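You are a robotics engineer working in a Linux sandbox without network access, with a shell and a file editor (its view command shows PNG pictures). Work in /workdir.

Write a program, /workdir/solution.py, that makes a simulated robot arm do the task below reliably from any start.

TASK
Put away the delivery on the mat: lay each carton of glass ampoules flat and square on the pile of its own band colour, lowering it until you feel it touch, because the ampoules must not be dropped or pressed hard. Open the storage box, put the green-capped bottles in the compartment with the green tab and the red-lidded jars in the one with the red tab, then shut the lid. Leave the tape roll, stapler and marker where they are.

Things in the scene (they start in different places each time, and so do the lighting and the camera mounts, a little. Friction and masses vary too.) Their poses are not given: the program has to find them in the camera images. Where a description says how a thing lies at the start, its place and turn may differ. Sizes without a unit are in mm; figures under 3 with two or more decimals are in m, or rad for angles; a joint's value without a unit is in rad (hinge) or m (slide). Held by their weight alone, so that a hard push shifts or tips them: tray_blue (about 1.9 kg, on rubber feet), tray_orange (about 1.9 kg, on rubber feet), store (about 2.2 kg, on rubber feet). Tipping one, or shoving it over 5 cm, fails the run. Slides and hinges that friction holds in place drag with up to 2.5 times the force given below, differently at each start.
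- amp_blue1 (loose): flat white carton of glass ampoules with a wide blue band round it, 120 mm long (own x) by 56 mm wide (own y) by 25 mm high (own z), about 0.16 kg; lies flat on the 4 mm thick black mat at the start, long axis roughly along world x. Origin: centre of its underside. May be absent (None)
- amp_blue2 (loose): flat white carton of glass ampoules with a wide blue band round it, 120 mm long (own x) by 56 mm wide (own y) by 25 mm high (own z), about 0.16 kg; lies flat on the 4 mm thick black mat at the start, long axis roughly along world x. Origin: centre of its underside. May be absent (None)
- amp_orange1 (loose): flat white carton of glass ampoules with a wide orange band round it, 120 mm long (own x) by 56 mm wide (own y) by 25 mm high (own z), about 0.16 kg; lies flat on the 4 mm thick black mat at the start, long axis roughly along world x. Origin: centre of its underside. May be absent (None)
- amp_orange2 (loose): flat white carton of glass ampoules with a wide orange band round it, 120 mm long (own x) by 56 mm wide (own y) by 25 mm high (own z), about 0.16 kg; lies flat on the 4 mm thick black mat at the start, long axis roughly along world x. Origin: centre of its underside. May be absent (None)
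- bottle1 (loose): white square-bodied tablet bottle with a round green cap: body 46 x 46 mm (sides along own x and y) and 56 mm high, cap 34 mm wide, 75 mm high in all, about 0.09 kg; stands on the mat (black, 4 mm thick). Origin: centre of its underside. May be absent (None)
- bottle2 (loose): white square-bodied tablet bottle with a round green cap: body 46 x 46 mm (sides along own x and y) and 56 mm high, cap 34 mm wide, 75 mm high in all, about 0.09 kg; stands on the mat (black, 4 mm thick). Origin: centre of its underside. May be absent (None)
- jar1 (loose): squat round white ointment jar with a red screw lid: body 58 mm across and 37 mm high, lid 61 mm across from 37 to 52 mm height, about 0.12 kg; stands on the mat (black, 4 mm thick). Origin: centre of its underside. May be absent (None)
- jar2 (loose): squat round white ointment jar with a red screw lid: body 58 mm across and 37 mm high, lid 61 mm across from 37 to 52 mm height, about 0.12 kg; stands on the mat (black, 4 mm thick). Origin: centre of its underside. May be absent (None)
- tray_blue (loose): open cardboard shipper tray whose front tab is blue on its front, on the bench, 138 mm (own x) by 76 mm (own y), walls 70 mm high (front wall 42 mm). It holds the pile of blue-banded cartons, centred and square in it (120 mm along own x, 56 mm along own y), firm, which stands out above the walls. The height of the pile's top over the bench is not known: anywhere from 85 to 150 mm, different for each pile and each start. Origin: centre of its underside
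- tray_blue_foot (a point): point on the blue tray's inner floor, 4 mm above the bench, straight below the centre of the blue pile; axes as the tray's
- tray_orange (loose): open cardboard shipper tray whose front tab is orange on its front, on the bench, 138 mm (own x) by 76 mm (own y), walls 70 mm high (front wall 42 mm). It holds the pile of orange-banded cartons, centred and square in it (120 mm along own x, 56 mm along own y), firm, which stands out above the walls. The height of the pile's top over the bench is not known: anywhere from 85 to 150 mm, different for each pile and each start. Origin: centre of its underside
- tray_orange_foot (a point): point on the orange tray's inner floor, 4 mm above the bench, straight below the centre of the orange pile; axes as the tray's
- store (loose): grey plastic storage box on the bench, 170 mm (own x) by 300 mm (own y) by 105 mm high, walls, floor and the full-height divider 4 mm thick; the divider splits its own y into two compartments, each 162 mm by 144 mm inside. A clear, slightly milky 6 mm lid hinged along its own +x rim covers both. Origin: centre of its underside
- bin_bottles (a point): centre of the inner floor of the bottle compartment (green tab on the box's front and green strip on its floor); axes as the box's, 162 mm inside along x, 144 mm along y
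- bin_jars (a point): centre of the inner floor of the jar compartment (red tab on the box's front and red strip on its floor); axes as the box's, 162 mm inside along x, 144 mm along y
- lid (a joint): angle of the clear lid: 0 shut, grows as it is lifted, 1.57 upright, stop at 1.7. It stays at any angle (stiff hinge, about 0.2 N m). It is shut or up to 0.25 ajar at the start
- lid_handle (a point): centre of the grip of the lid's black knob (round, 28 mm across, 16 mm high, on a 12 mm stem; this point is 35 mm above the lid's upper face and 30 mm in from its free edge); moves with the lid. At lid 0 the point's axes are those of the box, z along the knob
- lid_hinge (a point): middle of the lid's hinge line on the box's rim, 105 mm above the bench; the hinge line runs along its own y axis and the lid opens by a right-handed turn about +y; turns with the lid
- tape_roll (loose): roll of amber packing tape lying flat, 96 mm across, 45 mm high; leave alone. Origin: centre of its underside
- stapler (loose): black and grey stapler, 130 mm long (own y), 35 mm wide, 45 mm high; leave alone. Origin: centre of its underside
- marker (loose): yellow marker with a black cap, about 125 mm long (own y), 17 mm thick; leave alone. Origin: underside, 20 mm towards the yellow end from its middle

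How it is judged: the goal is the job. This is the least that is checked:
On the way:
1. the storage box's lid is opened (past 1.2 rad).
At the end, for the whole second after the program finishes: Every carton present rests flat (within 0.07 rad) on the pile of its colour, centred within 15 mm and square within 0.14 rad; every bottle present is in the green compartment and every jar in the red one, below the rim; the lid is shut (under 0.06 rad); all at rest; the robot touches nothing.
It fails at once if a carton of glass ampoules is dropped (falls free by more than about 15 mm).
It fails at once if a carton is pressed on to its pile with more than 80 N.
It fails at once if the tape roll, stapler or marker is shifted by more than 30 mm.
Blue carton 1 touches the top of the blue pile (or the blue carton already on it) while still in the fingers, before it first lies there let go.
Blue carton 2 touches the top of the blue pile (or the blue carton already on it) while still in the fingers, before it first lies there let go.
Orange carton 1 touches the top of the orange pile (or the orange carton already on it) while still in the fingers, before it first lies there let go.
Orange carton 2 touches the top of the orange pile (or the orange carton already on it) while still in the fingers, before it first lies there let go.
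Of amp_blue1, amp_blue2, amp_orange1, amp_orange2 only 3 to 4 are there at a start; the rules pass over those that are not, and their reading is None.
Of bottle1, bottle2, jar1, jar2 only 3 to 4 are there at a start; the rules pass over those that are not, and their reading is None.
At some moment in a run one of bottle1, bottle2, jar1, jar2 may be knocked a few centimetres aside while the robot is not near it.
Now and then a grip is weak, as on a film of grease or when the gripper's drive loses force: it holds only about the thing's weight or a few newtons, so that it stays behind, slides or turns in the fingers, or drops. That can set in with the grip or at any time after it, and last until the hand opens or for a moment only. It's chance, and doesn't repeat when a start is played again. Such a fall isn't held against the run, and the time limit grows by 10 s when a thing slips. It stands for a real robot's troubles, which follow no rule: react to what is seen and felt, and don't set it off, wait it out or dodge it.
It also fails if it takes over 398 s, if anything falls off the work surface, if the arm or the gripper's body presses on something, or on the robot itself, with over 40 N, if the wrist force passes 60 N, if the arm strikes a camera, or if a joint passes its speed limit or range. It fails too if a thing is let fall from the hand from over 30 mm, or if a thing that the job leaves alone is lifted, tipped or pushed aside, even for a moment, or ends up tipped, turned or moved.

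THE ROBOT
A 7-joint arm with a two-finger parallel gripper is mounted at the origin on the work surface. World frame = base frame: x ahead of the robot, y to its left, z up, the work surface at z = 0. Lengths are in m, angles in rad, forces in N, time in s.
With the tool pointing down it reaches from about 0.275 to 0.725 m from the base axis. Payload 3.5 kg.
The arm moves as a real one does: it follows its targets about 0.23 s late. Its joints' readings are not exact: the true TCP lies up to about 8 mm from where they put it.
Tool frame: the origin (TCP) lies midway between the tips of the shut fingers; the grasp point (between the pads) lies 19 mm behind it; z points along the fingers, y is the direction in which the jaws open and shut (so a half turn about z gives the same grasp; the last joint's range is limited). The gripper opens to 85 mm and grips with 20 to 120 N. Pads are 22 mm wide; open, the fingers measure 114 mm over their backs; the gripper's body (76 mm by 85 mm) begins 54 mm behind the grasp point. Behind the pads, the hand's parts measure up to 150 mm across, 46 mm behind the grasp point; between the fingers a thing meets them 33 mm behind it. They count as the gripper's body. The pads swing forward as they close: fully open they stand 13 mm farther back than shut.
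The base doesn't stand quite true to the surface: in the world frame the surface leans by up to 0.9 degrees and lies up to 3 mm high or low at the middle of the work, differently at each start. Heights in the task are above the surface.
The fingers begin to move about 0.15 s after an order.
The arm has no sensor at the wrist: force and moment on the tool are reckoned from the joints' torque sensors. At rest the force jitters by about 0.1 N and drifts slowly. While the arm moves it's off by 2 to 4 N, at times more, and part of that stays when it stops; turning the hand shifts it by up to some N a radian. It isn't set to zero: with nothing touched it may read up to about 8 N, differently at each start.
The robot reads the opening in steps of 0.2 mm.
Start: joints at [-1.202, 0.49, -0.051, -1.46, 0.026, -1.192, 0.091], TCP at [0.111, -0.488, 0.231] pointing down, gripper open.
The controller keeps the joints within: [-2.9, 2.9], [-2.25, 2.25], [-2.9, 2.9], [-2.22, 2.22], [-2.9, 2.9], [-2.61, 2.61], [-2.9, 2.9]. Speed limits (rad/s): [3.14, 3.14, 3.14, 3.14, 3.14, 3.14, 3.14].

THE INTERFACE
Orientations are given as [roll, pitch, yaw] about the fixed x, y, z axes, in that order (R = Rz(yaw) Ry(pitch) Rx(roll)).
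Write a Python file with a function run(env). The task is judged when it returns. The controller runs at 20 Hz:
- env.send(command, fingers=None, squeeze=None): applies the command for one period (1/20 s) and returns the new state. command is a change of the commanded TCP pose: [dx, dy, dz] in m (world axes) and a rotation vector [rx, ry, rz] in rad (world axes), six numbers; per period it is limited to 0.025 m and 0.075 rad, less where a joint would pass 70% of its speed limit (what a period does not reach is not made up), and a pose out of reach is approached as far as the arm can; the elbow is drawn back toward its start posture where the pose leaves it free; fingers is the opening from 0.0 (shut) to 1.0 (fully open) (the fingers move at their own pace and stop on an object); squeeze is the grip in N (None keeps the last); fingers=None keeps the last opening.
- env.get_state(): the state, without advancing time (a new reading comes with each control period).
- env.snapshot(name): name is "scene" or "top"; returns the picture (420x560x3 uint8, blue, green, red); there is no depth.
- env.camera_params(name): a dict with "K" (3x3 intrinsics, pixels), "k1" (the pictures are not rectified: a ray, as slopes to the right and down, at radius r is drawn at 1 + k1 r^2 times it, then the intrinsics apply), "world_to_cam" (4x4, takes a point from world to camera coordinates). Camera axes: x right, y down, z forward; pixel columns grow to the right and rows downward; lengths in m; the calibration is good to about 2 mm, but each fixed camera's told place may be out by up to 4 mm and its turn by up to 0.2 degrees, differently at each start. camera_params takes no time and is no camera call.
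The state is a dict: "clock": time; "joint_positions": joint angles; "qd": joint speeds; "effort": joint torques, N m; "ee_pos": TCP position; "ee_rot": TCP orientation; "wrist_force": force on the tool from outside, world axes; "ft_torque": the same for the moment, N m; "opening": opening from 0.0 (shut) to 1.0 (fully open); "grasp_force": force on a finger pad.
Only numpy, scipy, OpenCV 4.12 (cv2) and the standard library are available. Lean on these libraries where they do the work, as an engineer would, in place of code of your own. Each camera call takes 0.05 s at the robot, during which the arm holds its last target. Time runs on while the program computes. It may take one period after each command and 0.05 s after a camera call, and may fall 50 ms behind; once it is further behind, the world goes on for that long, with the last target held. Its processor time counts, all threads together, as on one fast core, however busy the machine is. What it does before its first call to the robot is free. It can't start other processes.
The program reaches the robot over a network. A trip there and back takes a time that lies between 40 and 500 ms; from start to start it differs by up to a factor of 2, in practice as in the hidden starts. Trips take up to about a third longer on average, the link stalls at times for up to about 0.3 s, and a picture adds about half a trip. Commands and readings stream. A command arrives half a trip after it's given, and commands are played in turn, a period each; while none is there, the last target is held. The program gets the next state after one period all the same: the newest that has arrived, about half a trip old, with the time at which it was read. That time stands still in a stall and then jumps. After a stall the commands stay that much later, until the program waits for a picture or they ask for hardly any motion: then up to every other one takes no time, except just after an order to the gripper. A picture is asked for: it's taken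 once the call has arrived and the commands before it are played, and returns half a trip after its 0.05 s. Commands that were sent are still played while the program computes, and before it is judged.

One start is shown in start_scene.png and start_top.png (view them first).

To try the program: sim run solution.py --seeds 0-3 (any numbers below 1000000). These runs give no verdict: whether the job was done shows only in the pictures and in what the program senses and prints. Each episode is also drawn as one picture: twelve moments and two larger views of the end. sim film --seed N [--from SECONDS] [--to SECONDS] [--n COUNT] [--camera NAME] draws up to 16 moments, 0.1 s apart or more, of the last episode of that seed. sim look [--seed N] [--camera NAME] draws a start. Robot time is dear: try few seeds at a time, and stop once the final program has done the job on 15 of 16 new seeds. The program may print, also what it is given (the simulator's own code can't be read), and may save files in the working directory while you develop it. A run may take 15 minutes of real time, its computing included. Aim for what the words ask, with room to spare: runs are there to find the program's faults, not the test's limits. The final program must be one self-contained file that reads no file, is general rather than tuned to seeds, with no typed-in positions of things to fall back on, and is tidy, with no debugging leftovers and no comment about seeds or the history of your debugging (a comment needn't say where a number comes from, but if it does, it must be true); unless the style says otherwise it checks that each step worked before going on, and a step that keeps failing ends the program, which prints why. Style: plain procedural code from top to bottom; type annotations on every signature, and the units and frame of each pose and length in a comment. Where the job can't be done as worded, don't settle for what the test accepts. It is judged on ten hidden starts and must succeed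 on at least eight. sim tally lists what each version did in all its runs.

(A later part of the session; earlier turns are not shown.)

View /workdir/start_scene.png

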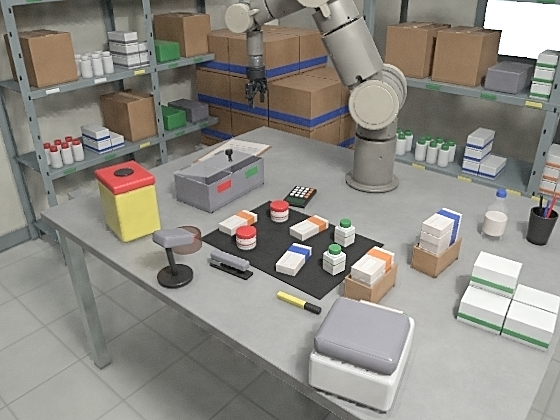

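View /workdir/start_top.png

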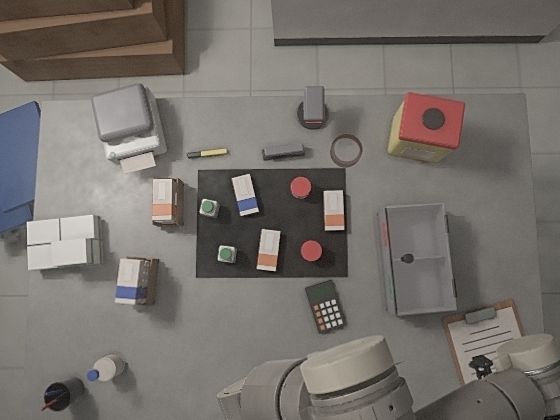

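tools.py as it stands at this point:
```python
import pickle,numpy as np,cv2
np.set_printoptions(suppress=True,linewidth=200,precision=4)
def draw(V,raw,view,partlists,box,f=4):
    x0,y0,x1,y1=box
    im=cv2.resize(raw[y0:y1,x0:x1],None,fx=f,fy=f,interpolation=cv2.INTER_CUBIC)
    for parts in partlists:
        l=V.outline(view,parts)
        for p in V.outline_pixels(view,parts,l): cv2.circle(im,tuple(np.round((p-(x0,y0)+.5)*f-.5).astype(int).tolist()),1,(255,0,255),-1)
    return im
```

```bash
cd /workdir; cat > solution.py <<'E'
"""Put away the delivery: bottles and jars into the storage box, cartons on to their piles.

Units are m, rad, N and s throughout; picture coordinates are in pixels. Frames:
  arm    what the robot reports and is commanded in (the task's world frame, as the joints read it)
  bench  the world as the top camera sees it, levelled so that z = 0 is the work surface
  own    fixed to a thing, origin at the centre of its underside
  tool   origin at the TCP, z along the fingers, y along the jaws
Positions and rotations are in the bench frame unless a comment says otherwise.
"""

import itertools
from dataclasses import dataclass, field
from typing import Any, Callable, NamedTuple, Sequence

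import cv2
import numpy as np
from scipy.ndimage import maximum_filter
from scipy.optimize import least_squares
from scipy.spatial.transform import Rotation

Array = np.ndarray
Pose = tuple[Array, Array]  # position (m) and rotation matrix

PERIOD = 0.05  # s
UP = np.array([0.0, 0.0, 1.0])
FULL_OPENING = 0.085  # m
SQUEEZE = 25.0  # N; light, so that a held thing slides in the pads before it is pressed hard
TRAVEL_HEIGHT = 0.31  # m, TCP over the bench; clears the open lid
EASY_REACH = 0.66  # m from the base axis; farther out the tool leans to bring the wrist in
WRIST_TO_TCP = 0.36  # m
TRIES = 5

MAT_THICKNESS = 0.004  # m
CARTON_HEIGHT = 0.025  # m
RIM = 0.105  # m over the bench
BOX_FLOOR = 0.004  # m over the bench
HINGE = np.array([0.085, 0.0, RIM])  # m, box's own frame
KNOB = np.array([-0.140, 0.0, 0.041])  # m from the hinge, in the lid's axes
LID_OPEN = 1.62  # rad

# Weights on (Y, Cr, Cb) that give a positive step from outside to inside an outline.
BRIGHT = (1.0, 0.0, 0.0)
DARK = (-1.0, 0.0, 0.0)
TINT = {"blue": (0.0, -0.7, 1.9), "orange": (0.0, 1.5, -1.3), "red": (0.0, 1.9, -0.6), "green": (0.0, -2.3, -1.0)}


class Trouble(Exception):
    """A step did not work; it can be tried again."""


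class GiveUp(Exception):
    """The job cannot go on."""


class View(NamedTuple):
    name: str
    image: Array  # Y, Cr, Cb, white-balanced
    K: Array  # pixels
    k1: float
    pose: Array  # 4x4, bench to camera, m


class Part(NamedTuple):
    """A convex solid or face whose outline shows in a picture."""
    corners: Array  # m
    shade: tuple[float, float, float] | None  # None: a grey edge of either sign


class Outline(NamedTuple):
    """Sample points on outlines, each a share of the way from one corner to the next."""
    first: Array
    second: Array
    share: Array
    normal: Array  # outward, in the picture
    shade: Array  # three weights and an either-sign flag


class Shape(NamedTuple):
    """One way for a kind of thing to rest, and how to grip it then. Lengths in m, own frame."""
    name: str
    colour: str
    parts: list[Part]  # the coloured part comes first
    yaws: Array  # turns about z worth trying, rad
    width: float  # between the pads
    tips: float  # height of the fingertips when gripping
    is_round: bool  # the jaws may come from any side; otherwise they close along own y


class Thing(NamedTuple):
    shape: Shape
    pos: Array  # m, centre of the underside
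    yaw: float  # rad
    score: float  # how well its outline matches the top picture


class Box(NamedTuple):
    pos: Array  # m, centre of the underside
    yaw: float  # rad
    lid: float  # rad
    red_side: int  # sign of own y at the red compartment


class Obstacle(NamedTuple):
    footprint: Array  # m, convex polygon in x, y
    top: float  # m over the bench


@dataclass
class Robot:
    env: Any
    state: dict
    pos: Array  # m, commanded TCP, arm frame
    rot: Array  # commanded tool rotation, arm frame
    level: Array = field(default_factory=lambda: np.eye(3))  # turns bench axes into arm axes
    to_arm: Array = field(default_factory=lambda: np.eye(4))  # affine, bench to arm, m
    cameras: dict = field(default_factory=dict)  # name: 4x4, bench to camera, m
    holding: float = 0.0  # m, width of the thing in the fingers; 0 if there is none


# ---------------------------------------------------------------- geometry

def turn(axis: str, angle: float) -> Array:
    return cv2.Rodrigues(np.eye(3)["xyz".index(axis)] * float(angle))[0]


def wrap(angle: float, period: float) -> float:
    """The equivalent of an angle (rad) that lies nearest to zero."""
    return (angle + period / 2) % period - period / 2


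def block(xs: Sequence[float], ys: Sequence[float], zs: Sequence[float]) -> Array:
    """Corners (m) of a cuboid, or of a rectangle if one list has a single value."""
    return np.array(list(itertools.product(xs, ys, zs)), float)


def drum(radius: float, zs: Sequence[float]) -> Array:
    """Corners (m) of a cylinder about z."""
    angles = np.linspace(0, 2 * np.pi, 20, endpoint=False)
    return np.array([(radius * np.cos(a), radius * np.sin(a), z) for a in angles for z in zs])


def placed(parts: Sequence[Part], rot: Array, pos: Sequence[float]) -> list[Part]:
    return [Part(part.corners @ rot.T + pos, part.shade) for part in parts]


def parts_of(thing: Thing) -> list[Part]:
    return placed(thing.shape.parts, turn("z", thing.yaw), thing.pos)


def pointing_down(yaw: float, lean: float = 0.0) -> Array:
    """Tool rotation with its x along yaw; lean (rad) tips it about the jaw axis, fingers forward."""
    return turn("z", yaw) @ turn("y", -lean) @ turn("x", np.pi)


# ---------------------------------------------------------------- models of the things (m, own frames)

def carton_parts(colour: str, zs: Sequence[float]) -> list[Part]:
    return [Part(block((-0.045, -0.015), (-0.028, 0.028), zs), TINT[colour]),
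            Part(block((-0.060, 0.060), (-0.028, 0.028), zs), BRIGHT)]


ANY_YAW = np.arange(0, 2 * np.pi, np.pi / 20)
BOTTLE_PARTS = [Part(drum(0.017, (0.060, 0.075)), TINT["green"]),
                Part(block((-0.023, 0.023), (-0.023, 0.023), (0, 0.056)), BRIGHT)]
JAR_PARTS = [Part(drum(0.0305, (0.037, 0.052)), TINT["red"]), Part(drum(0.029, (0, 0.037)), BRIGHT)]
BOTTLES = [
    Shape("bottle", "green", BOTTLE_PARTS, ANY_YAW[:10], 0.034, 0.060, True),
    Shape("lying bottle", "green", placed(BOTTLE_PARTS, turn("y", np.pi / 2), (-0.033, 0, 0.023)),
          ANY_YAW, 0.046, 0.022, False),
]
JARS = [
    Shape("jar", "red", JAR_PARTS[:1], ANY_YAW[:1], 0.061, 0.038, True),
    Shape("lying jar", "red", placed(JAR_PARTS, turn("x", np.pi / 2), (0, 0.026, 0.030)), ANY_YAW, 0.052, 0.034, False),
]
CARTONS = {colour: Shape("carton", colour, carton_parts(colour, (0, CARTON_HEIGHT)), ANY_YAW, 0.056, 0.007, False)
           for colour in ("blue", "orange")}
# Of a pile only the top face is modelled; as a Thing, its position is the centre of that face.
PILES = {colour: Shape("pile", colour, carton_parts(colour, (0,)), ANY_YAW, 0.056, 0.0, False) for colour in CARTONS}
FINGERTIPS = [Part(block((-0.011, 0.011), (-0.007, 0.007), (-0.028, 0)), DARK)]  # tool frame, shut


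def knob_parts(box: Box) -> list[Part]:
    own = placed([Part(drum(0.014, (-0.008, 0.008)) + KNOB, DARK)], turn("y", box.lid), HINGE)
    return placed(own, turn("z", box.yaw), box.pos)


def box_parts(box: Box, view: View) -> list[Part]:
    """The edges of the box that a camera sees, without the lid."""
    if view.name == "top":
        own = [Part(block((-0.085, 0.085), (-0.150, 0.150), (RIM,)), None)]
    else:
        eye = turn("z", -box.yaw) @ (np.linalg.inv(view.pose)[:3, 3] - box.pos)
        own = [Part(block((-0.085,), (-0.150, 0.150), (0, RIM)), None),
               Part(block((-0.085, 0.085), (0.150 * np.sign(eye[1]),), (0, RIM)), None)]
        for colour, side in (("red", box.red_side), ("green", -box.red_side)):
            own.append(Part(block((-0.086,), (0.040 * side, 0.110 * side), (0.060, 0.090)), TINT[colour]))
    return placed(own, turn("z", box.yaw), box.pos)


# ---------------------------------------------------------------- fitting outlines to pictures

def take_view(robot: Robot, name: str) -> View:
    image = cv2.cvtColor(robot.env.snapshot(name), cv2.COLOR_BGR2YCrCb).astype(np.float32) - np.float32([0, 128, 128])
    image[..., 1:] -= image[..., :1] * np.median(image[..., 1:] / (image[..., :1] + 1), axis=(0, 1))
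    told = robot.env.camera_params(name)
    return View(name, cv2.GaussianBlur(image, (0, 0), 0.6), np.asarray(told["K"]), told["k1"],
                robot.cameras.get(name, np.asarray(told["world_to_cam"])))


def project(view: View, points: Array) -> Array:
    """Pixels of points (m)."""
    local = points @ view.pose[:3, :3].T + view.pose[:3, 3]
    slope = local[..., :2] / local[..., 2:]
    slope = slope * (1 + view.k1 * np.sum(slope**2, axis=-1, keepdims=True))
    return slope * np.diag(view.K)[:2] + view.K[:2, 2]


def unproject(view: View, pixel: Array, z: float) -> Array:
    """The point (m) at height z that shows at a pixel."""
    slope = cv2.undistortPoints(np.float64(pixel).reshape(1, 1, 2), view.K, np.array([view.k1, 0, 0, 0]))
    camera = np.linalg.inv(view.pose)
    ray = camera[:3, :3] @ np.append(slope, 1.0)
    return camera[:3, 3] + ray * (z - camera[2, 3]) / ray[2]


def outline(view: View, parts: Sequence[Part]) -> Outline:
    pieces, offset = [], 0
    for part in parts:
        pixels = project(view, part.corners)
        start = cv2.convexHull(pixels.astype(np.float32), returnPoints=False).ravel()
        end = np.roll(start, -1)
        sides = pixels[end] - pixels[start]
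        lengths = np.linalg.norm(sides, axis=1)
        run_up = np.cumsum(lengths)
        at = np.arange(0.7, run_up[-1], max(1.5, run_up[-1] / 120))
        i = np.searchsorted(run_up, at)
        pieces.append((offset + start[i], offset + end[i], 1 - (run_up[i] - at) / lengths[i],
                       sides[i][:, ::-1] * (1, -1) / lengths[i, None],
                       np.tile((*(part.shade or BRIGHT), part.shade is None), (len(i), 1))))
        offset += len(pixels)
    return Outline(*map(np.concatenate, zip(*pieces)))


def outline_pixels(view: View, parts: Sequence[Part], line: Outline) -> Array:
    corners = np.concatenate([part.corners for part in parts])
    return project(view, corners[line.first] + line.share[:, None] * (corners[line.second] - corners[line.first]))


def contrast(view: View, line: Outline, pixels: Array) -> Array:
    """The step in shade across the outline, for each row of trial pixels."""
    inner, outer = (cv2.remap(view.image, (pixels + side * line.normal).astype(np.float32), None, cv2.INTER_LINEAR,
                              borderMode=cv2.BORDER_REPLICATE) for side in (-0.8, 0.8))
    steps = np.einsum("ijk,jk->ij", inner - outer, line.shade[:, :3])
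    return np.where(line.shade[:, 3] > 0, np.abs(steps), steps)


def match(view: View, parts: Sequence[Part], reach: int = 0) -> tuple[float, Array]:
    """How well the outlines show (at most 1) at the best shift within reach (pixels), and that shift."""
    line = outline(view, parts)
    shifts = np.mgrid[-reach:reach + 1, -reach:reach + 1].reshape(2, -1).T
    steps = contrast(view, line, outline_pixels(view, parts, line) + shifts[:, None])
    scores = np.mean(steps / (np.abs(steps) + 20), axis=1)
    return float(scores.max()), shifts[scores.argmax()]


def refine(model: Callable[[Array, View], list[Part]], guess: Sequence[float], spread: Sequence[float],
           views: Sequence[View], reaches: Sequence[float] = (2.5, 1.5, 1.5)) -> Array:
    """Adjust a model's parameters, each known to about its spread, until its outlines lie on edges."""
    guess, spread = np.array(guess, float), np.array(spread, float)
    change = np.zeros(len(guess))
    for reach in reaches:
        along = np.arange(-reach - 0.25, reach + 0.3, 0.25)  # pixels
        edges = []
        for view in views:
            parts = model(guess + change * spread, view)
            line = outline(view, parts)
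            pixels = outline_pixels(view, parts, line)
            steps = contrast(view, line, pixels + along[:, None, None] * line.normal)
            peak = steps.argmax(axis=0)
            trust = np.clip((steps.max(axis=0) - 4) / 16, 0, 1) * (peak > 0) * (peak < len(along) - 1)
            edges.append((view, line, pixels + along[peak, None] * line.normal, np.sqrt(trust)))

        def misfit(trial: Array) -> Array:
            gaps = [weight * np.sum((outline_pixels(v, model(guess + trial * spread, v), l) - seen) * l.normal, axis=1)
                    for v, l, seen, weight in edges]
            return np.concatenate(gaps + [0.3 * trial])

        change = least_squares(misfit, change, loss="cauchy", f_scale=0.5, max_nfev=6).x
    return guess + change * spread


def colour_spots(view: View, colour: str, z: float) -> list[Array]:
    """Pixels where a colour peaks and that, taken to be at height z (m), lie in the arm's field of work."""
    hue = np.array(TINT[colour][1:]) / np.linalg.norm(TINT[colour])
    strength = view.image[..., 1:] @ hue - 2 * np.abs(view.image[..., 1:] @ (hue[1], -hue[0]))
    strength = cv2.GaussianBlur(np.maximum(strength, 0), (0, 0), 2.5)
    peaks = np.argwhere((strength > 3) & (strength == maximum_filter(strength, 11)))[:, ::-1]
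    points = [unproject(view, peak, z) for peak in peaks]
    return [peak for peak, p in zip(peaks, points) if p[0] > 0.15 and 0.25 < np.hypot(*p[:2]) < 0.82]


# ---------------------------------------------------------------- finding things

def find_bench(robot: Robot, top: View, scene: View) -> Obstacle:
    """Set up the bench frame from the mat's outline in both pictures, and return the mat."""
    dark = (top.image[..., 0] < 0.6 * np.median(top.image[..., 0])).astype(np.uint8)
    blobs = cv2.findContours(cv2.morphologyEx(dark, cv2.MORPH_OPEN, np.ones((3, 3))),
                             cv2.RETR_EXTERNAL, cv2.CHAIN_APPROX_SIMPLE)[0]

    def model(x: Array, view: View) -> list[Part]:
        # x: centre x, y (m), yaw, length, width (m), lean about x and y, the scene camera's error across its view (m)
        slab = Part(block((-x[3] / 2, x[3] / 2), (-x[4] / 2, x[4] / 2), (0, MAT_THICKNESS)), DARK)
        error = x[7:] @ view.pose[:2, :3] * (view.name == "scene")
        return placed([slab], turn("x", x[5]) @ turn("y", x[6]) @ turn("z", x[2]), np.append(x[:2], 0) + error)

    fits = []
    for blob in sorted(blobs, key=cv2.contourArea)[-3:]:
        hull = np.float32([unproject(top, pixel, MAT_THICKNESS)[:2] for pixel in cv2.convexHull(blob)[:, 0]])
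        centre, size, degrees = cv2.minAreaRect(hull)
        if min(size) > 0.2 and np.hypot(*centre) < 0.75:
            x = refine(model, [*centre, np.radians(degrees), *size, 0, 0, 0, 0], [0.01] * 9, [top, scene], (6, 3, 1.5, 1.5))
            fits.append((min(match(view, model(x, view))[0] for view in (top, scene)), x))
    score, x = max(fits, key=lambda fit: fit[0], default=(0.0, None))
    if score < 0.25:
        raise Trouble("the mat is not to be seen")
    centre = np.append(x[:2], 0)
    robot.level = turn("x", x[5]) @ turn("y", x[6])
    robot.to_arm[:3] = np.column_stack([robot.level, centre - robot.level @ centre])
    scene_pose = scene.pose.copy()
    scene_pose[:2, 3] += x[7:]
    robot.cameras = {"top": top.pose @ robot.to_arm, "scene": scene_pose @ robot.to_arm}
    return Obstacle(cv2.boxPoints((x[:2], x[3:5], np.degrees(x[2]))), MAT_THICKNESS)


def fit_thing(thing: Thing, views: Sequence[View]) -> Thing:
    """Refine a thing's place and turn; with two views its height too."""
    def model(x: Array, view: View) -> list[Part]:
        return placed(thing.shape.parts, turn("z", x[3]), x[:3])

    x = refine(model, [*thing.pos, thing.yaw], [0.01, 0.01, 0.01 * (len(views) - 1), 0.1], views)
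    return Thing(thing.shape, x[:3], x[3], match(views[0], model(x, views[0]))[0])


def find_things(top: View, shapes: Sequence[Shape], z: float, least: float) -> list[Thing]:
    """Things of one colour whose match is at least as given, taking them to rest at height z (m); best first."""
    found = []
    for pixel in colour_spots(top, shapes[0].colour, z + 0.03):
        trials = []
        for shape in shapes:
            mark = shape.parts[0].corners.mean(axis=0)
            for yaw in shape.yaws:
                rot = turn("z", yaw)
                score, shift = match(top, placed(shape.parts, rot, unproject(top, pixel, z + mark[2]) - rot @ mark), 4)
                trials.append(Thing(shape, unproject(top, pixel + shift, z + mark[2]) - rot @ mark, yaw, score))
        best = max(trials, key=lambda thing: thing.score)
        if best.score > 0.8 * least:
            found.append(fit_thing(best, [top]))
    things: list[Thing] = []
    for thing in sorted(found, key=lambda thing: -thing.score):
        if thing.score > least and all(np.linalg.norm(thing.pos - other.pos) > 0.035 for other in things):
            things.append(thing)
    return things


def find_height(thing: Thing, top: View, scene: View, heights: Array) -> tuple[Thing, float]:
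    """Slide a thing along the top camera's ray to the height (m) where the scene camera sees it best."""
    pixel = project(top, thing.pos)
    trials = [thing._replace(pos=unproject(top, pixel, z)) for z in heights]
    scores = [match(scene, parts_of(trial), 1)[0] for trial in trials]
    return fit_thing(trials[int(np.argmax(scores))], [top, scene]), max(scores)


def find_pile(colour: str, top: View, scene: View, mat: Obstacle) -> Thing:
    for face in find_things(top, [PILES[colour]], 0.12, 0.38):
        if distance_to(mat, face.pos) > 0:
            pile, score = find_height(face, top, scene, np.arange(0.075, 0.162, 0.003))
            if score > 0.25:
                return pile
    raise Trouble(f"the {colour} pile is not to be seen")


def fit_box(box: Box, top: View, scene: View) -> Box:
    """Refine the box's place and find its lid's angle from the knob."""
    def with_values(x: Array) -> Box:
        return Box(np.append(x[:2], 0), x[2], x[3], box.red_side)

    def model(x: Array, view: View) -> list[Part]:
        return box_parts(with_values(x), view) + 3 * knob_parts(with_values(x))  # the knob is the crispest mark

    x = refine(lambda x, view: box_parts(with_values(x), view), [*box.pos[:2], box.yaw, 0], [0.01, 0.01, 0.05, 0],
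               [top, scene], (5, 2.5, 1.5))
    x[3] = max(np.arange(0, 1.72, 0.02),
               key=lambda lid: sum(match(v, knob_parts(with_values(x)._replace(lid=lid)), 1)[0] for v in (top, scene)))
    box = with_values(refine(model, x, [0.01, 0.01, 0.05, 0.05], [top, scene]))
    if match(scene, box_parts(box, scene))[0] < 0.25 or max(match(v, knob_parts(box), 1)[0] for v in (top, scene)) < 0.35:
        raise Trouble("the box or its knob is not to be seen")
    return box


def find_box(top: View, scene: View) -> Box:
    """Search for the box round each red spot that could be its tab."""
    trials = []
    for pixel, side, yaw in itertools.product(colour_spots(scene, "red", 0.075), (1, -1), np.arange(-np.pi, np.pi, 0.06)):
        tab = turn("z", yaw) @ (-0.086, 0.075 * side, 0.075)  # m from the box's origin
        box = Box(unproject(scene, pixel, tab[2]) - tab, yaw, 0.0, side)
        if (scene.pose[:3, :3] @ turn("z", yaw))[2, 0] > 0.2:  # the front faces the camera
            score, shift = match(scene, box_parts(box, scene), 2)
            trials.append((score, box._replace(pos=unproject(scene, pixel + shift, tab[2]) - tab)))
    if not trials:
        raise Trouble("the box's red tab is not to be seen")
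    return fit_box(max(trials, key=lambda trial: trial[0])[1], top, scene)


def compartment_of(box: Box, pos: Array) -> str | None:
    """The tab colour of the compartment that a position (m) lies in."""
    own = turn("z", -box.yaw) @ (pos - box.pos)
    if abs(own[0]) > 0.081 or abs(own[1]) > 0.146:
        return None
    return "red" if own[1] * box.red_side > 0 else "green"


# ---------------------------------------------------------------- room for the hand

def obstacle(corners: Array) -> Obstacle:
    return Obstacle(cv2.convexHull(corners[:, :2].astype(np.float32))[:, 0], corners[:, 2].max())


def thing_obstacles(things: Sequence[Thing]) -> list[Obstacle]:
    found = [obstacle(part.corners) for thing in things for part in parts_of(thing)]
    tray = block((-0.069, 0.069), (-0.038, 0.038), (0.070,))  # m, own frame
    return found + [obstacle(tray @ turn("z", thing.yaw).T + thing.pos * (1, 1, 0))
                    for thing in things if thing.shape.name == "pile"]


def box_obstacles(box: Box) -> list[Obstacle]:
    walls = [block((x - 0.002, x + 0.002), (-0.150, 0.150), (RIM,)) for x in (-0.083, 0.083)]
    walls += [block((-0.085, 0.085), (y - 0.002, y + 0.002), (RIM,)) for y in (-0.148, 0.0, 0.148)]
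    return [obstacle(wall @ turn("z", box.yaw).T + box.pos) for wall in walls]


def distance_to(item: Obstacle, pos: Array) -> float:
    """Level distance (m) from a position to a footprint; negative inside it."""
    return -cv2.pointPolygonTest(item.footprint, (float(pos[0]), float(pos[1])), True)


def tip_setback(opening: float) -> float:
    """How far (m) the fingertips stand behind the TCP at an opening (m): they swing on 57.5 mm links."""
    return 0.0572 - np.sqrt(0.0575**2 - (opening / 2 - 0.0057) ** 2)


def hand_room(pose: Pose, opening: float, obstacles: Sequence[Obstacle]) -> float:
    """The smallest gap (m) between the obstacles and the fingers, their links and the knuckles."""
    pad, back = opening / 2, tip_setback(opening)
    layers = [(0.011, pad, pad + 0.008, back), (0.014, pad, pad + 0.015, back + 0.030),
              (0.020, 0.0, pad + 0.033, back + 0.045)]  # m, tool frame: half width, inner and outer y, distance behind
    points = np.concatenate([block((-x, 0, x), np.outer((-1, 1), np.linspace(inner, outer, 3)).ravel(), (-behind,))
                             for x, inner, outer, behind in layers]) @ pose[1].T + pose[0]
    near = [item for item in obstacles if distance_to(item, pose[0]) < 0.11]
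    return min((distance_to(item, point) for item in near for point in points if point[2] < item.top + 0.003), default=0.1)


def lean_for(pos: Array) -> float:
    """The lean (rad) that keeps the wrist within easy reach with the TCP at a position (m)."""
    return float(np.clip((np.hypot(*pos[:2]) - EASY_REACH) / (0.8 * WRIST_TO_TCP), 0, 0.25))


# ---------------------------------------------------------------- moving and feeling

def step(robot: Robot, pos: Array, rot: Array) -> None:
    """Command a pose (m, arm frame) for one period."""
    command = np.concatenate([pos - robot.pos, Rotation.from_matrix(rot @ robot.rot.T).as_rotvec()])
    robot.state = robot.env.send(command)
    robot.pos, robot.rot = pos, rot
    if opening_of(robot) < robot.holding - 0.012:
        robot.holding = 0.0
        raise Trouble("it slipped out of the fingers")


def hold(robot: Robot, duration: float) -> None:
    for _ in range(round(duration / PERIOD)):
        step(robot, robot.pos, robot.rot)


def opening_of(robot: Robot) -> float:
    """m between the pads."""
    return robot.state["opening"] * FULL_OPENING


def force_of(robot: Robot) -> Array:
    """N on the tool, arm axes, with the sensor's unknown offset."""
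    return np.asarray(robot.state["wrist_force"])


def bench_pose(robot: Robot, measured: bool = False) -> Pose:
    """The commanded or the measured tool pose."""
    pos, rot = robot.pos, robot.rot
    if measured:
        pos, rot = robot.state["ee_pos"], Rotation.from_euler("xyz", robot.state["ee_rot"]).as_matrix()
    return np.linalg.solve(robot.to_arm, np.append(pos, 1))[:3], robot.level.T @ rot


def arm_pose(robot: Robot, pose: Pose) -> Pose:
    return robot.to_arm[:3] @ np.append(pose[0], 1), robot.level @ pose[1]


def follow(robot: Robot, path: Sequence[Pose], limit: float = 22.0) -> None:
    """Play poses (m, arm frame), one per period; if the force changes by over limit (N), go back a little."""
    start, behind = force_of(robot), [(robot.pos, robot.rot)]
    for pose in path:
        step(robot, *pose)
        behind.append(pose)
        if np.linalg.norm(force_of(robot) - start) > limit:
            for earlier in behind[:-18:-1]:
                step(robot, *earlier)
            raise Trouble("the hand ran into something")


def move(robot: Robot, waypoints: Sequence[Pose], speed: float = 0.45) -> None:
    """Go through waypoints along straight, eased and slightly overlapping legs; speed is the peak, m/s."""
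    legs, (pos, rot), end, last = [], (robot.pos, robot.rot), 0.0, 0.0
    for next_pos, next_rot in (arm_pose(robot, waypoint) for waypoint in waypoints):
        shift, spin = next_pos - pos, Rotation.from_matrix(next_rot @ rot.T).as_rotvec()
        length = np.linalg.norm(shift)
        duration = max(np.pi / 2 * length / speed, np.pi / 2 * np.linalg.norm(spin) / 1.1, 2.2 * np.sqrt(length), 0.1)
        begin = end - 0.3 * min(last, duration)
        legs.append((begin, duration, shift, spin))
        pos, rot, end, last = next_pos, next_rot, begin + duration, duration
    path = []
    for time in np.arange(PERIOD, end + PERIOD, PERIOD):
        pos, rot = robot.pos, robot.rot
        for begin, duration, shift, spin in legs:
            share = (1 - np.cos(np.pi * np.clip((time - begin) / duration, 0, 1))) / 2
            pos, rot = pos + share * shift, cv2.Rodrigues(share * spin)[0] @ rot
        path.append((pos, rot))
    follow(robot, path)


def settle(robot: Robot) -> bool:
    """Wait for the arm to arrive. If it stops elsewhere, take that pose as the commanded one and return False."""
    for count in range(60):
        hold(robot, PERIOD)
        speed = np.abs(robot.state["qd"]).max()
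        if np.linalg.norm(robot.state["ee_pos"] - robot.pos) < 0.0012 and speed < 0.03:
            return True
        if count > 28 and speed < 0.015:
            break
    robot.pos, robot.rot = arm_pose(robot, bench_pose(robot, measured=True))
    return False


def arrive(robot: Robot, waypoints: Sequence[Pose], speed: float = 0.45) -> None:
    """Move, and make sure that the hand has come to the last waypoint."""
    move(robot, waypoints, speed)
    for _ in range(2):
        if settle(robot):
            return
        move(robot, waypoints[-1:], 0.1)
    if np.linalg.norm(bench_pose(robot, measured=True)[0] - waypoints[-1][0]) > 0.004:
        raise Trouble("the arm cannot reach there")


def overhead(pose: Pose) -> Pose:
    """A pose at travel height above a given one, drawn in toward the base as far as reach requires."""
    return np.append(pose[0][:2] * min(1.0, 0.62 / np.hypot(*pose[0][:2])), TRAVEL_HEIGHT), pose[1]


def route(robot: Robot, goal: Pose) -> list[Pose]:
    """Waypoints over everything on the bench, and round the base, to a goal."""
    here = bench_pose(robot)
    start, end = overhead(here), overhead(goal)
    clear = np.append(here[0][:2], max(here[0][2], 0.16))
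    waypoints = [(clear, here[1]), start, end, goal]
    middle = (start[0] + end[0]) / 2
    if np.hypot(*middle[:2]) < 0.32:
        waypoints.insert(2, (np.append(middle[:2] * 0.42 / np.hypot(*middle[:2]), TRAVEL_HEIGHT), start[1]))
    return waypoints


def look(robot: Robot, side: int) -> tuple[View, View]:
    """Swing the arm out of the cameras' way, to the left (1) or the right (-1), and take both pictures."""
    move(robot, route(robot, (np.array([0.13, 0.44 * side, TRAVEL_HEIGHT]), pointing_down(0.3 * side))))
    hold(robot, 0.2)
    return take_view(robot, "top"), take_view(robot, "scene")


def order_fingers(robot: Robot, opening: float) -> None:
    """Start the fingers toward an opening (m)."""
    robot.holding = 0.0
    robot.state = robot.env.send(np.zeros(6), fingers=opening / FULL_OPENING, squeeze=SQUEEZE)


def open_fingers(robot: Robot, opening: float) -> None:
    order_fingers(robot, opening)
    for _ in range(40):
        hold(robot, PERIOD)
        if abs(opening_of(robot) - opening) < 0.002:
            return
    raise Trouble("the fingers do not open")


def grip(robot: Robot, width: float) -> None:
    """Close on a thing of a width (m), and check that it is there."""
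    order_fingers(robot, 0.0)
    firm = 0
    for _ in range(40):
        hold(robot, PERIOD)
        firm = firm + 1 if robot.state["grasp_force"] > 0.5 * SQUEEZE else 0
        if firm == 4:
            break
    if firm < 4 or abs(opening_of(robot) - width) > 0.005:
        raise Trouble(f"poor grip: {opening_of(robot) * 1000:.0f} mm wide, {robot.state['grasp_force']:.0f} N")
    robot.holding = opening_of(robot)


def feel_down(robot: Robot, stages: Sequence[tuple[float, float]]) -> float:
    """Lower the hand until it meets something firm, and return the TCP's height (m) then.

    Each stage is a distance (m) and a speed (m/s). The force reading wanders by a few newtons, so a touch is a
    quick rise that is still there once the arm has stopped.
    """
    down = -robot.level @ UP
    start = force_of(robot)[2]
    recent, clock = [start], robot.state["clock"]
    for distance, speed in stages:
        while distance > 0:
            advance = speed * PERIOD * (robot.state["clock"] > clock or len(recent) == 1)  # none while the link stalls
            clock = robot.state["clock"]
            step(robot, robot.pos + advance * down, robot.rot)
            distance -= advance
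            recent = recent[-15:] + [force_of(robot)[2]]
            free = min(np.median(recent[:6]), start + 4)
            if recent[-1] - free > 4:
                met = bench_pose(robot, measured=True)[0][2]
                lead = (robot.pos - robot.state["ee_pos"]) @ down
                step(robot, robot.pos - max(lead - 0.0006, 0) * down, robot.rot)
                hold(robot, 0.7)
                if force_of(robot)[2] - free > 4.5:
                    return met
    raise Trouble("nothing was felt below the hand")


def attempt(robot: Robot, what: str, action: Callable[[], Any]) -> Any:
    """Do a step, starting it afresh after trouble; give up if it keeps failing."""
    for _ in range(TRIES):
        try:
            return action()
        except Trouble as trouble:
            print(f"{robot.state['clock']:.0f} s: {what}: {trouble}")
            reason = trouble
    raise GiveUp(f"{what} failed {TRIES} times, the last time because {reason}")


def withdraw(robot: Robot, opening: float, rise: float = 0.07) -> None:
    """Open to a width (m) and back the hand straight up (m)."""
    open_fingers(robot, opening)
    pos, rot = bench_pose(robot)
    move(robot, [(pos + rise * UP, rot)], 0.25)


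# ---------------------------------------------------------------- calibrating the arm against the cameras

def calibrate_height(robot: Robot, mat: Obstacle, obstacles: Sequence[Obstacle]) -> None:
    """Touch a free spot of the mat with the shut fingers."""
    centre = np.append(mat.footprint.mean(axis=0), MAT_THICKNESS)
    rot = pointing_down(0.0)
    offsets = np.arange(-0.16, 0.161, 0.02)
    spots = [spot for spot in centre + block(offsets, offsets, (0,)) if distance_to(mat, spot) < -0.03]
    spot = max(spots, key=lambda p: min(hand_room((p, rot), 0.0, obstacles), 0.035) - 0.05 * np.linalg.norm(p - centre))
    order_fingers(robot, 0.0)
    arrive(robot, route(robot, (spot + 0.10 * UP, rot)))
    arrive(robot, [(spot + 0.015 * UP, rot)], 0.15)
    error = feel_down(robot, [(0.030, 0.0025)]) - MAT_THICKNESS
    robot.to_arm[2, 3] += error
    print(f"mat felt {error * 1000:.1f} mm above where it was seen")
    move(robot, [(spot + 0.10 * UP, rot)])


def sight_hand(robot: Robot, pos: Array) -> Array:
    """Show the shut fingertips to the top camera at a position (m); return how far off they are in x, y (m)."""
    arrive(robot, route(robot, (pos, turn("x", -0.6 * np.sign(pos[1])) @ pointing_down(0.0))))
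    top = take_view(robot, "top")
    hold(robot, PERIOD)
    told, rot = bench_pose(robot, measured=True)

    def model(x: Array, view: View) -> list[Part]:
        return placed(FINGERTIPS, rot, np.append(x, told[2]))

    shift = match(top, model(told[:2], top), 8)[1]
    seen = refine(model, unproject(top, project(top, told) + shift, told[2])[:2], [0.01, 0.01], [top])
    score = match(top, model(seen, top))[0]
    print(f"fingertips seen {np.round((seen - told[:2]) * 1000, 1)} mm from their told place (match {score:.2f})")
    if score < 0.35:
        raise Trouble("the fingertips are not to be seen")
    return seen - told[:2]


def calibrate_sideways(robot: Robot, mat: Obstacle, box: Box) -> None:
    """Sight the hand against plain ground on both sides of the work; the error is taken as linear in between."""
    beside_mat = np.array([mat.footprint[:, 0].min() - 0.045, mat.footprint[:, 1].max() - 0.07, 0.17])
    over_box = np.array([box.pos[0] - 0.06, box.pos[1] + 0.02, 0.24])
    first, second = (sight_hand(robot, pos) for pos in (beside_mat, over_box))
    slope = (second - first) / (over_box[1] - beside_mat[1])
    robot.to_arm[:2, 1] -= slope
    robot.to_arm[:2, 3] -= first - slope * beside_mat[1]


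# ---------------------------------------------------------------- the lid

def knob_grasp(box: Box, lid: float) -> Pose:
    """The tool pose that holds the knob at a lid angle (rad).

    The jaw axis is fixed in the lid and the knob pivots about it, so the hand stays nearly upright. Where the box
    stands far out, that axis is skewed to the hinge, which leans the wrist toward the base as the lid rises.
    """
    to_bench = turn("z", box.yaw)
    farthest = box.pos + to_bench @ (HINGE + turn("y", LID_OPEN) @ KNOB)
    skew = np.clip((np.hypot(*farthest[:2]) - 0.60) / 0.27, 0, 0.55) * np.sign(farthest @ to_bench[:, 1])
    jaw = to_bench @ turn("y", lid) @ turn("z", skew) @ (0.0, 1.0, 0.0)
    fingers = jaw * jaw[2] - UP
    fingers /= np.linalg.norm(fingers)
    across = np.cross(jaw, fingers)
    rot = np.column_stack([across, jaw, fingers])
    if (to_bench @ (0.0, 1.0, 0.0)) @ np.cross(box.pos, UP) < 0:  # the half turn that suits the last joint
        rot = rot @ turn("z", np.pi)
    return box.pos + to_bench @ (HINGE + turn("y", lid) @ KNOB) + 0.016 * fingers, rot


def swing_lid(robot: Robot, box: Box, goal: float) -> None:
    """Take the knob, turn the lid to an angle (rad) and let go. For 0, lower it until it is felt to shut."""
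    pos, rot = knob_grasp(box, box.lid)
    order_fingers(robot, 0.060)
    arrive(robot, route(robot, (pos - 0.05 * rot[:, 2], rot)))
    arrive(robot, [(pos, rot)], 0.1)
    try:
        grip(robot, 0.028)
        end = max(goal, 0.06)
        shares = (1 - np.cos(np.linspace(0, np.pi, 20 + round(55 * abs(end - box.lid))))) / 2
        follow(robot, [arm_pose(robot, knob_grasp(box, box.lid + share * (end - box.lid))) for share in shares])
        hold(robot, 0.7)
        if goal == 0:
            feel_down(robot, [(0.035, 0.005)])
    finally:
        open_fingers(robot, 0.060)
        pos, rot = bench_pose(robot)
        move(robot, [(pos - 0.05 * rot[:, 2], rot)], 0.25)


def set_lid(robot: Robot, box: Box, goal: float, tolerance: float) -> Box:
    """Bring the lid to within a tolerance of an angle (rad), as the cameras see it."""
    for _ in range(TRIES):
        try:
            swing_lid(robot, box, goal)
        except Trouble as trouble:
            print(f"{robot.state['clock']:.0f} s: turning the lid: {trouble}")
        box = attempt(robot, "looking at the lid", lambda: fit_box(box, *look(robot, -1)))
        print(f"{robot.state['clock']:.0f} s: the lid stands at {box.lid:.3f} rad")
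        if abs(box.lid - goal) < tolerance:
            return box
    raise GiveUp(f"the lid would not go to {goal:.2f} rad in {TRIES} tries")


# ---------------------------------------------------------------- picking and placing

def plan_grasp(thing: Thing, yaw: float, lean: float, obstacles: Sequence[Obstacle]) -> tuple[Pose, float, float]:
    """The tool pose nearest a wished-for yaw that has room, the opening to come down with, and that room (m)."""
    shape = thing.shape
    pos = thing.pos + (shape.tips - tip_setback(shape.width)) * UP
    yaws = yaw + np.arange(-6, 7) * np.pi / 12 if shape.is_round else [yaw + wrap(thing.yaw - yaw, np.pi)]
    options = []
    for option, margin in itertools.product(yaws, (0.012, 0.010, 0.008, 0.006)):  # margin: m between pad and thing
        pose, opening = (pos, pointing_down(option, lean)), shape.width + 2 * margin
        room = hand_room(pose, opening, obstacles)
        options.append((min(room, margin) + 0.2 * min(room, 0.02) - 0.001 * abs(option - yaw), pose, opening, room))
    return max(options, key=lambda option: option[0])[1:]


def pick(robot: Robot, thing: Thing, grasp: Pose, opening: float, scene: View, hover: float) -> None:
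    """Grip a thing, after checking from a TCP height of hover (m) that it still is as the scene picture showed."""
    order_fingers(robot, opening)
    arrive(robot, route(robot, (np.append(grasp[0][:2], hover), grasp[1])))
    mark = parts_of(thing)[:1]
    before, now = (match(view, mark, 1)[0] for view in (scene, take_view(robot, "scene")))
    if before > 0.3 and now < 0.55 * before:
        raise Trouble("it has moved")
    try:
        arrive(robot, [grasp], 0.1)
        grip(robot, thing.shape.width)
    except Trouble:
        withdraw(robot, opening)
        raise


def set_down(robot: Robot, goal: Pose, width: float) -> float:
    """Lower the held thing until it is felt to touch, and let go; return how far above the goal that was (m)."""
    arrive(robot, [(goal[0] + 0.020 * UP, goal[1])], 0.15)
    met = feel_down(robot, [(0.014, 0.008), (0.022, 0.003)])
    withdraw(robot, width + 0.012)
    return met - goal[0][2]


def free_slot(box: Box, thing: Thing, stored: Sequence[Thing]) -> Array:
    """Where (m) on its compartment's floor to put a thing: the end farther from what is there already."""
    side = box.red_side if thing.shape.colour == "red" else -box.red_side
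    slots = [box.pos + turn("z", box.yaw) @ (0.0, 0.074 * side + end, BOX_FLOOR) for end in (0.035, -0.035)]
    return max(slots, key=lambda slot: min((np.linalg.norm(slot - other.pos) for other in stored),
                                           default=np.linalg.norm(slot)))


def stow(robot: Robot, thing: Thing, box: Box, stored: Sequence[Thing], obstacles: Sequence[Obstacle], scene: View) -> None:
    """Carry one bottle or jar into its compartment."""
    slot = free_slot(box, thing, stored)
    yaw, lean = wrap(box.yaw + np.pi / 2, np.pi), lean_for(slot)  # the jaws lie along the compartment's longer side
    grasp, opening, _ = plan_grasp(thing, yaw, lean, obstacles)
    pick(robot, thing, grasp, opening, scene, RIM + 0.035)
    above_base = grasp[0][2] - thing.pos[2]  # m from the thing's underside to the TCP
    carry = RIM + 0.022 + above_base
    rot = pointing_down(yaw, lean)
    move(robot, [(np.append(grasp[0][:2], carry), grasp[1]), (np.append(slot[:2], carry), rot)], 0.35)
    arrive(robot, [(np.append(slot[:2], carry), rot)])
    early = set_down(robot, (slot + above_base * UP, rot), thing.shape.width)
    print(f"{robot.state['clock']:.0f} s: {thing.shape.name} set down, {early * 1000:.1f} mm above the expected height")


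def find_containers(top: View) -> list[Thing]:
    return [thing for shapes in (BOTTLES, JARS) for thing in find_things(top, shapes, MAT_THICKNESS, 0.42)]


def find_cartons(top: View, piles: Sequence[Thing]) -> list[Thing]:
    """The cartons that are not on a pile."""
    found = [thing for shape in CARTONS.values() for thing in find_things(top, [shape], MAT_THICKNESS, 0.45)]
    return [thing for thing in found
            if all(np.linalg.norm(project(top, thing.pos) - project(top, pile.pos)) > 16 for pile in piles)]


def fill_box(robot: Robot, box: Box, piles: Sequence[Thing], count: int) -> None:
    """Stow the bottles, then the jars, looking afresh before each, until count of them are seen in the box."""
    for _ in range(count + TRIES + 1):
        top, scene = look(robot, -1)
        things = find_containers(top)
        stored = [thing for thing in things if compartment_of(box, thing.pos) == thing.shape.colour]
        loose = [thing for thing in things if compartment_of(box, thing.pos) != thing.shape.colour]
        if not loose and len(stored) >= count:
            return
        if not loose:
            raise GiveUp(f"{count - len(stored)} of the bottles and jars cannot be found")
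        thing = min(loose, key=lambda thing: (thing.shape.colour == "red", np.linalg.norm(thing.pos - box.pos)))
        others = [other for other in things if other is not thing] + find_cartons(top, piles) + list(piles)
        try:
            stow(robot, thing, box, [other for other in stored if other.shape.colour == thing.shape.colour],
                 thing_obstacles(others) + box_obstacles(box), scene)
        except Trouble as trouble:
            print(f"{robot.state['clock']:.0f} s: stowing a {thing.shape.name}: {trouble}")
    raise GiveUp("stowing the bottles and jars keeps failing")


def stack(robot: Robot, carton: Thing, pile: Thing, clear: float, obstacles: Sequence[Obstacle], scene: View) -> float:
    """Lay a carton on a pile, carrying its underside at a height of clear (m); return the pile's felt height (m)."""
    yaw, lean = wrap(pile.yaw, np.pi), lean_for(pile.pos)
    grasp, opening, _ = plan_grasp(carton, yaw, lean, obstacles)
    pick(robot, carton, grasp, opening, scene, carton.pos[2] + 0.07)
    above_base = grasp[0][2] - carton.pos[2]  # m from the carton's underside to the TCP
    rot = pointing_down(yaw, lean)
    arrive(robot, [(np.append(grasp[0][:2], clear + above_base), grasp[1]),
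                   (np.append(pile.pos[:2], clear + above_base), rot)], 0.35)
    take_view(robot, "top"), take_view(robot, "scene")
    early = set_down(robot, (pile.pos + above_base * UP, rot), carton.shape.width)
    print(f"{robot.state['clock']:.0f} s: {carton.shape.colour} carton laid down, {early * 1000:.1f} mm above the expected height")
    return pile.pos[2] + early


def stack_cartons(robot: Robot, piles: dict[str, Thing], box: Box, count: int) -> None:
    """Lay the cartons on their piles, nearest first, looking afresh before each."""
    laid, side = 0, -1
    for _ in range(count + TRIES + 1):
        top, scene = look(robot, side)
        side = 1
        for colour, pile in piles.items():
            seen, score = find_height(pile, top, scene, pile.pos[2] + np.arange(-0.006, 0.007, 0.003))
            print("   pile", colour, np.round((seen.pos - pile.pos) * 1000, 1), round(wrap(seen.yaw - pile.yaw, np.pi), 3), round(seen.score, 2), round(score, 2))
        loose = find_cartons(top, list(piles.values()))
        if not loose and laid >= count:
            return
        if not loose:
            raise GiveUp(f"{count - laid} of the cartons cannot be found")
        carton = min(loose, key=lambda thing: np.linalg.norm(thing.pos - piles[thing.shape.colour].pos))
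        pile = piles[carton.shape.colour]
        others = [other for other in loose if other is not carton] + list(piles.values())
        try:
            stack(robot, carton, pile, max(other.pos[2] for other in piles.values()) + 0.028,
                  thing_obstacles(others) + box_obstacles(box), scene)
            piles[carton.shape.colour] = pile._replace(pos=pile.pos + CARTON_HEIGHT * UP)
            laid += 1
        except Trouble as trouble:
            print(f"{robot.state['clock']:.0f} s: stacking a {carton.shape.colour} carton: {trouble}")
    raise GiveUp("stacking the cartons keeps failing")


# ---------------------------------------------------------------- the job

def survey(robot: Robot) -> tuple[Obstacle, Box, dict[str, Thing], list[Thing], list[Thing]]:
    """Find the mat, the box, the piles, the bottles and jars, and the cartons."""
    robot.cameras = {}
    top, scene = take_view(robot, "top"), take_view(robot, "scene")
    mat = find_bench(robot, top, scene)
    top, scene = (view._replace(pose=robot.cameras[view.name]) for view in (top, scene))
    piles = {colour: find_pile(colour, top, scene, mat) for colour in PILES}
    containers, cartons = ([thing for thing in things if distance_to(mat, thing.pos) < 0.03]
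                           for things in (find_containers(top), find_cartons(top, list(piles.values()))))
    if not (3 <= len(containers) <= 4 and 3 <= len(cartons) <= 4):
        raise Trouble(f"{len(containers)} bottles and jars and {len(cartons)} cartons are seen on the mat")
    return mat, find_box(top, scene), piles, containers, cartons


def run(env: Any) -> None:
    cv2.setNumThreads(1)
    state = env.get_state()
    robot = Robot(env, state, np.array(state["ee_pos"]), Rotation.from_euler("xyz", state["ee_rot"]).as_matrix())
    try:
        mat, box, piles, containers, cartons = attempt(robot, "the survey", lambda: survey(robot))
        obstacles = thing_obstacles([*containers, *cartons, *piles.values()]) + box_obstacles(box)
        attempt(robot, "touching the mat", lambda: calibrate_height(robot, mat, obstacles))
        attempt(robot, "sighting the hand", lambda: calibrate_sideways(robot, mat, box))
        box = set_lid(robot, box, LID_OPEN, 0.10)
        fill_box(robot, box, list(piles.values()), len(containers))
        box = set_lid(robot, box, 0.0, 0.045)
        stack_cartons(robot, piles, box, len(cartons))
        print(f"{robot.state['clock']:.0f} s: everything is put away")
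    except (GiveUp, Trouble) as reason:
        print(f"{robot.state['clock']:.0f} s: stopping: {reason}")
E
cat > wrap.txt <<'E'


_run = run
def run(env):
    import pickle, os
    log, pics = [], []
    def save(): pickle.dump((log, pics, {n: env.camera_params(n) for n in ('top','scene')}), open('/workdir/d/run_last.pkl', 'wb'))
    class E:
        tot = np.zeros(3)
        def send(s, c, **k):
            import sys
            f = sys._getframe(1); names = []
            while f and len(names) < 6: names.append(f.f_code.co_name); f = f.f_back
            st = env.send(c, **k); s.tot = s.tot + c[:3]
            log.append(dict(st, cmd=s.tot, k=k, who=names)); return st
        def get_state(s): return env.get_state()
        def camera_params(s, n): return env.camera_params(n)
        def snapshot(s, n):
            import sys
            r = sys._getframe(1).f_locals['robot']
            im = env.snapshot(n); pics.append((n, im, env.get_state(), dict(r.cameras), r.to_arm.copy(), r.level.copy(), sys._getframe(2).f_code.co_name)); return im
    try: _run(E())
    finally: save()
E
cat > dev.sh <<'E'
#!/bin/bash
cd /workdir; cat ${SRC:-solution.py} wrap.txt > dev.py
for s in "$@"; do rm -f d/run_last.pkl; sim run dev.py --seeds $s; mv d/run_last.pkl d/run$s.pkl; done
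E
chmod +x dev.sh
cat > off.py <<'E'
import solution as S,time,sys
from solution import *
from tools import *
class Env:
    def __init__(s,d): s.d=d
    def snapshot(s,n): return s.d[n][0]
    def camera_params(s,n): return s.d[n+'_p']
if __name__=='__main__':
  for i in range(12):
    d=pickle.load(open('d/s%d.pkl'%i,'rb')); r=Robot(Env(d),d['s'],None,None);t=time.time()
    mat,box,piles,cont,cart=survey(r)
    top=take_view(r,'top')
    print(i,round(time.time()-t,2),box,[(t.shape.name,round(t.score,2)) for sh in (BOTTLES,JARS) for t in find_things(top,sh,.004,.25)],[round(t.score,2) for t in cart],[round(p.pos[2],3) for p in piles.values()])
    print('    ',[np.round(knob_grasp(box,a)[0]-.36*knob_grasp(box,a)[1][:,2],2) for a in (0,1.62)],knob_grasp(box,0)[1][:,0])
E
python3 off.py
```

```text
0 2.38 Box(pos=array([ 0.4835, -0.3489,  0.    ]), yaw=np.float64(-1.5550407947049238), lid=np.float64(0.18390684649781455), red_side=1) [('bottle', 0.67), ('bottle', 0.65), ('lying bottle', 0.33), ('jar', 0.58), ('lying jar', 0.45), ('lying jar', 0.39)] [0.72, 0.72, 0.75] [np.float64(0.142), np.float64(0.1)]
     [array([ 0.48, -0.29,  0.49]), array([ 0.38, -0.48,  0.57])] [ 0.321  -0.9471  0.    ]
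Traceback (most recent call last):
  File "/workdir/off.py", line 11, in <module>
    mat,box,piles,cont,cart=survey(r)
                            ~~~~~~^^^
  File "/workdir/solution.py", line 910, in survey
    raise Trouble(f"{len(containers)} bottles and jars and {len(cartons)} cartons are seen on the mat")
solution.Trouble: 6 bottles and jars and 4 cartons are seen on the mat
```

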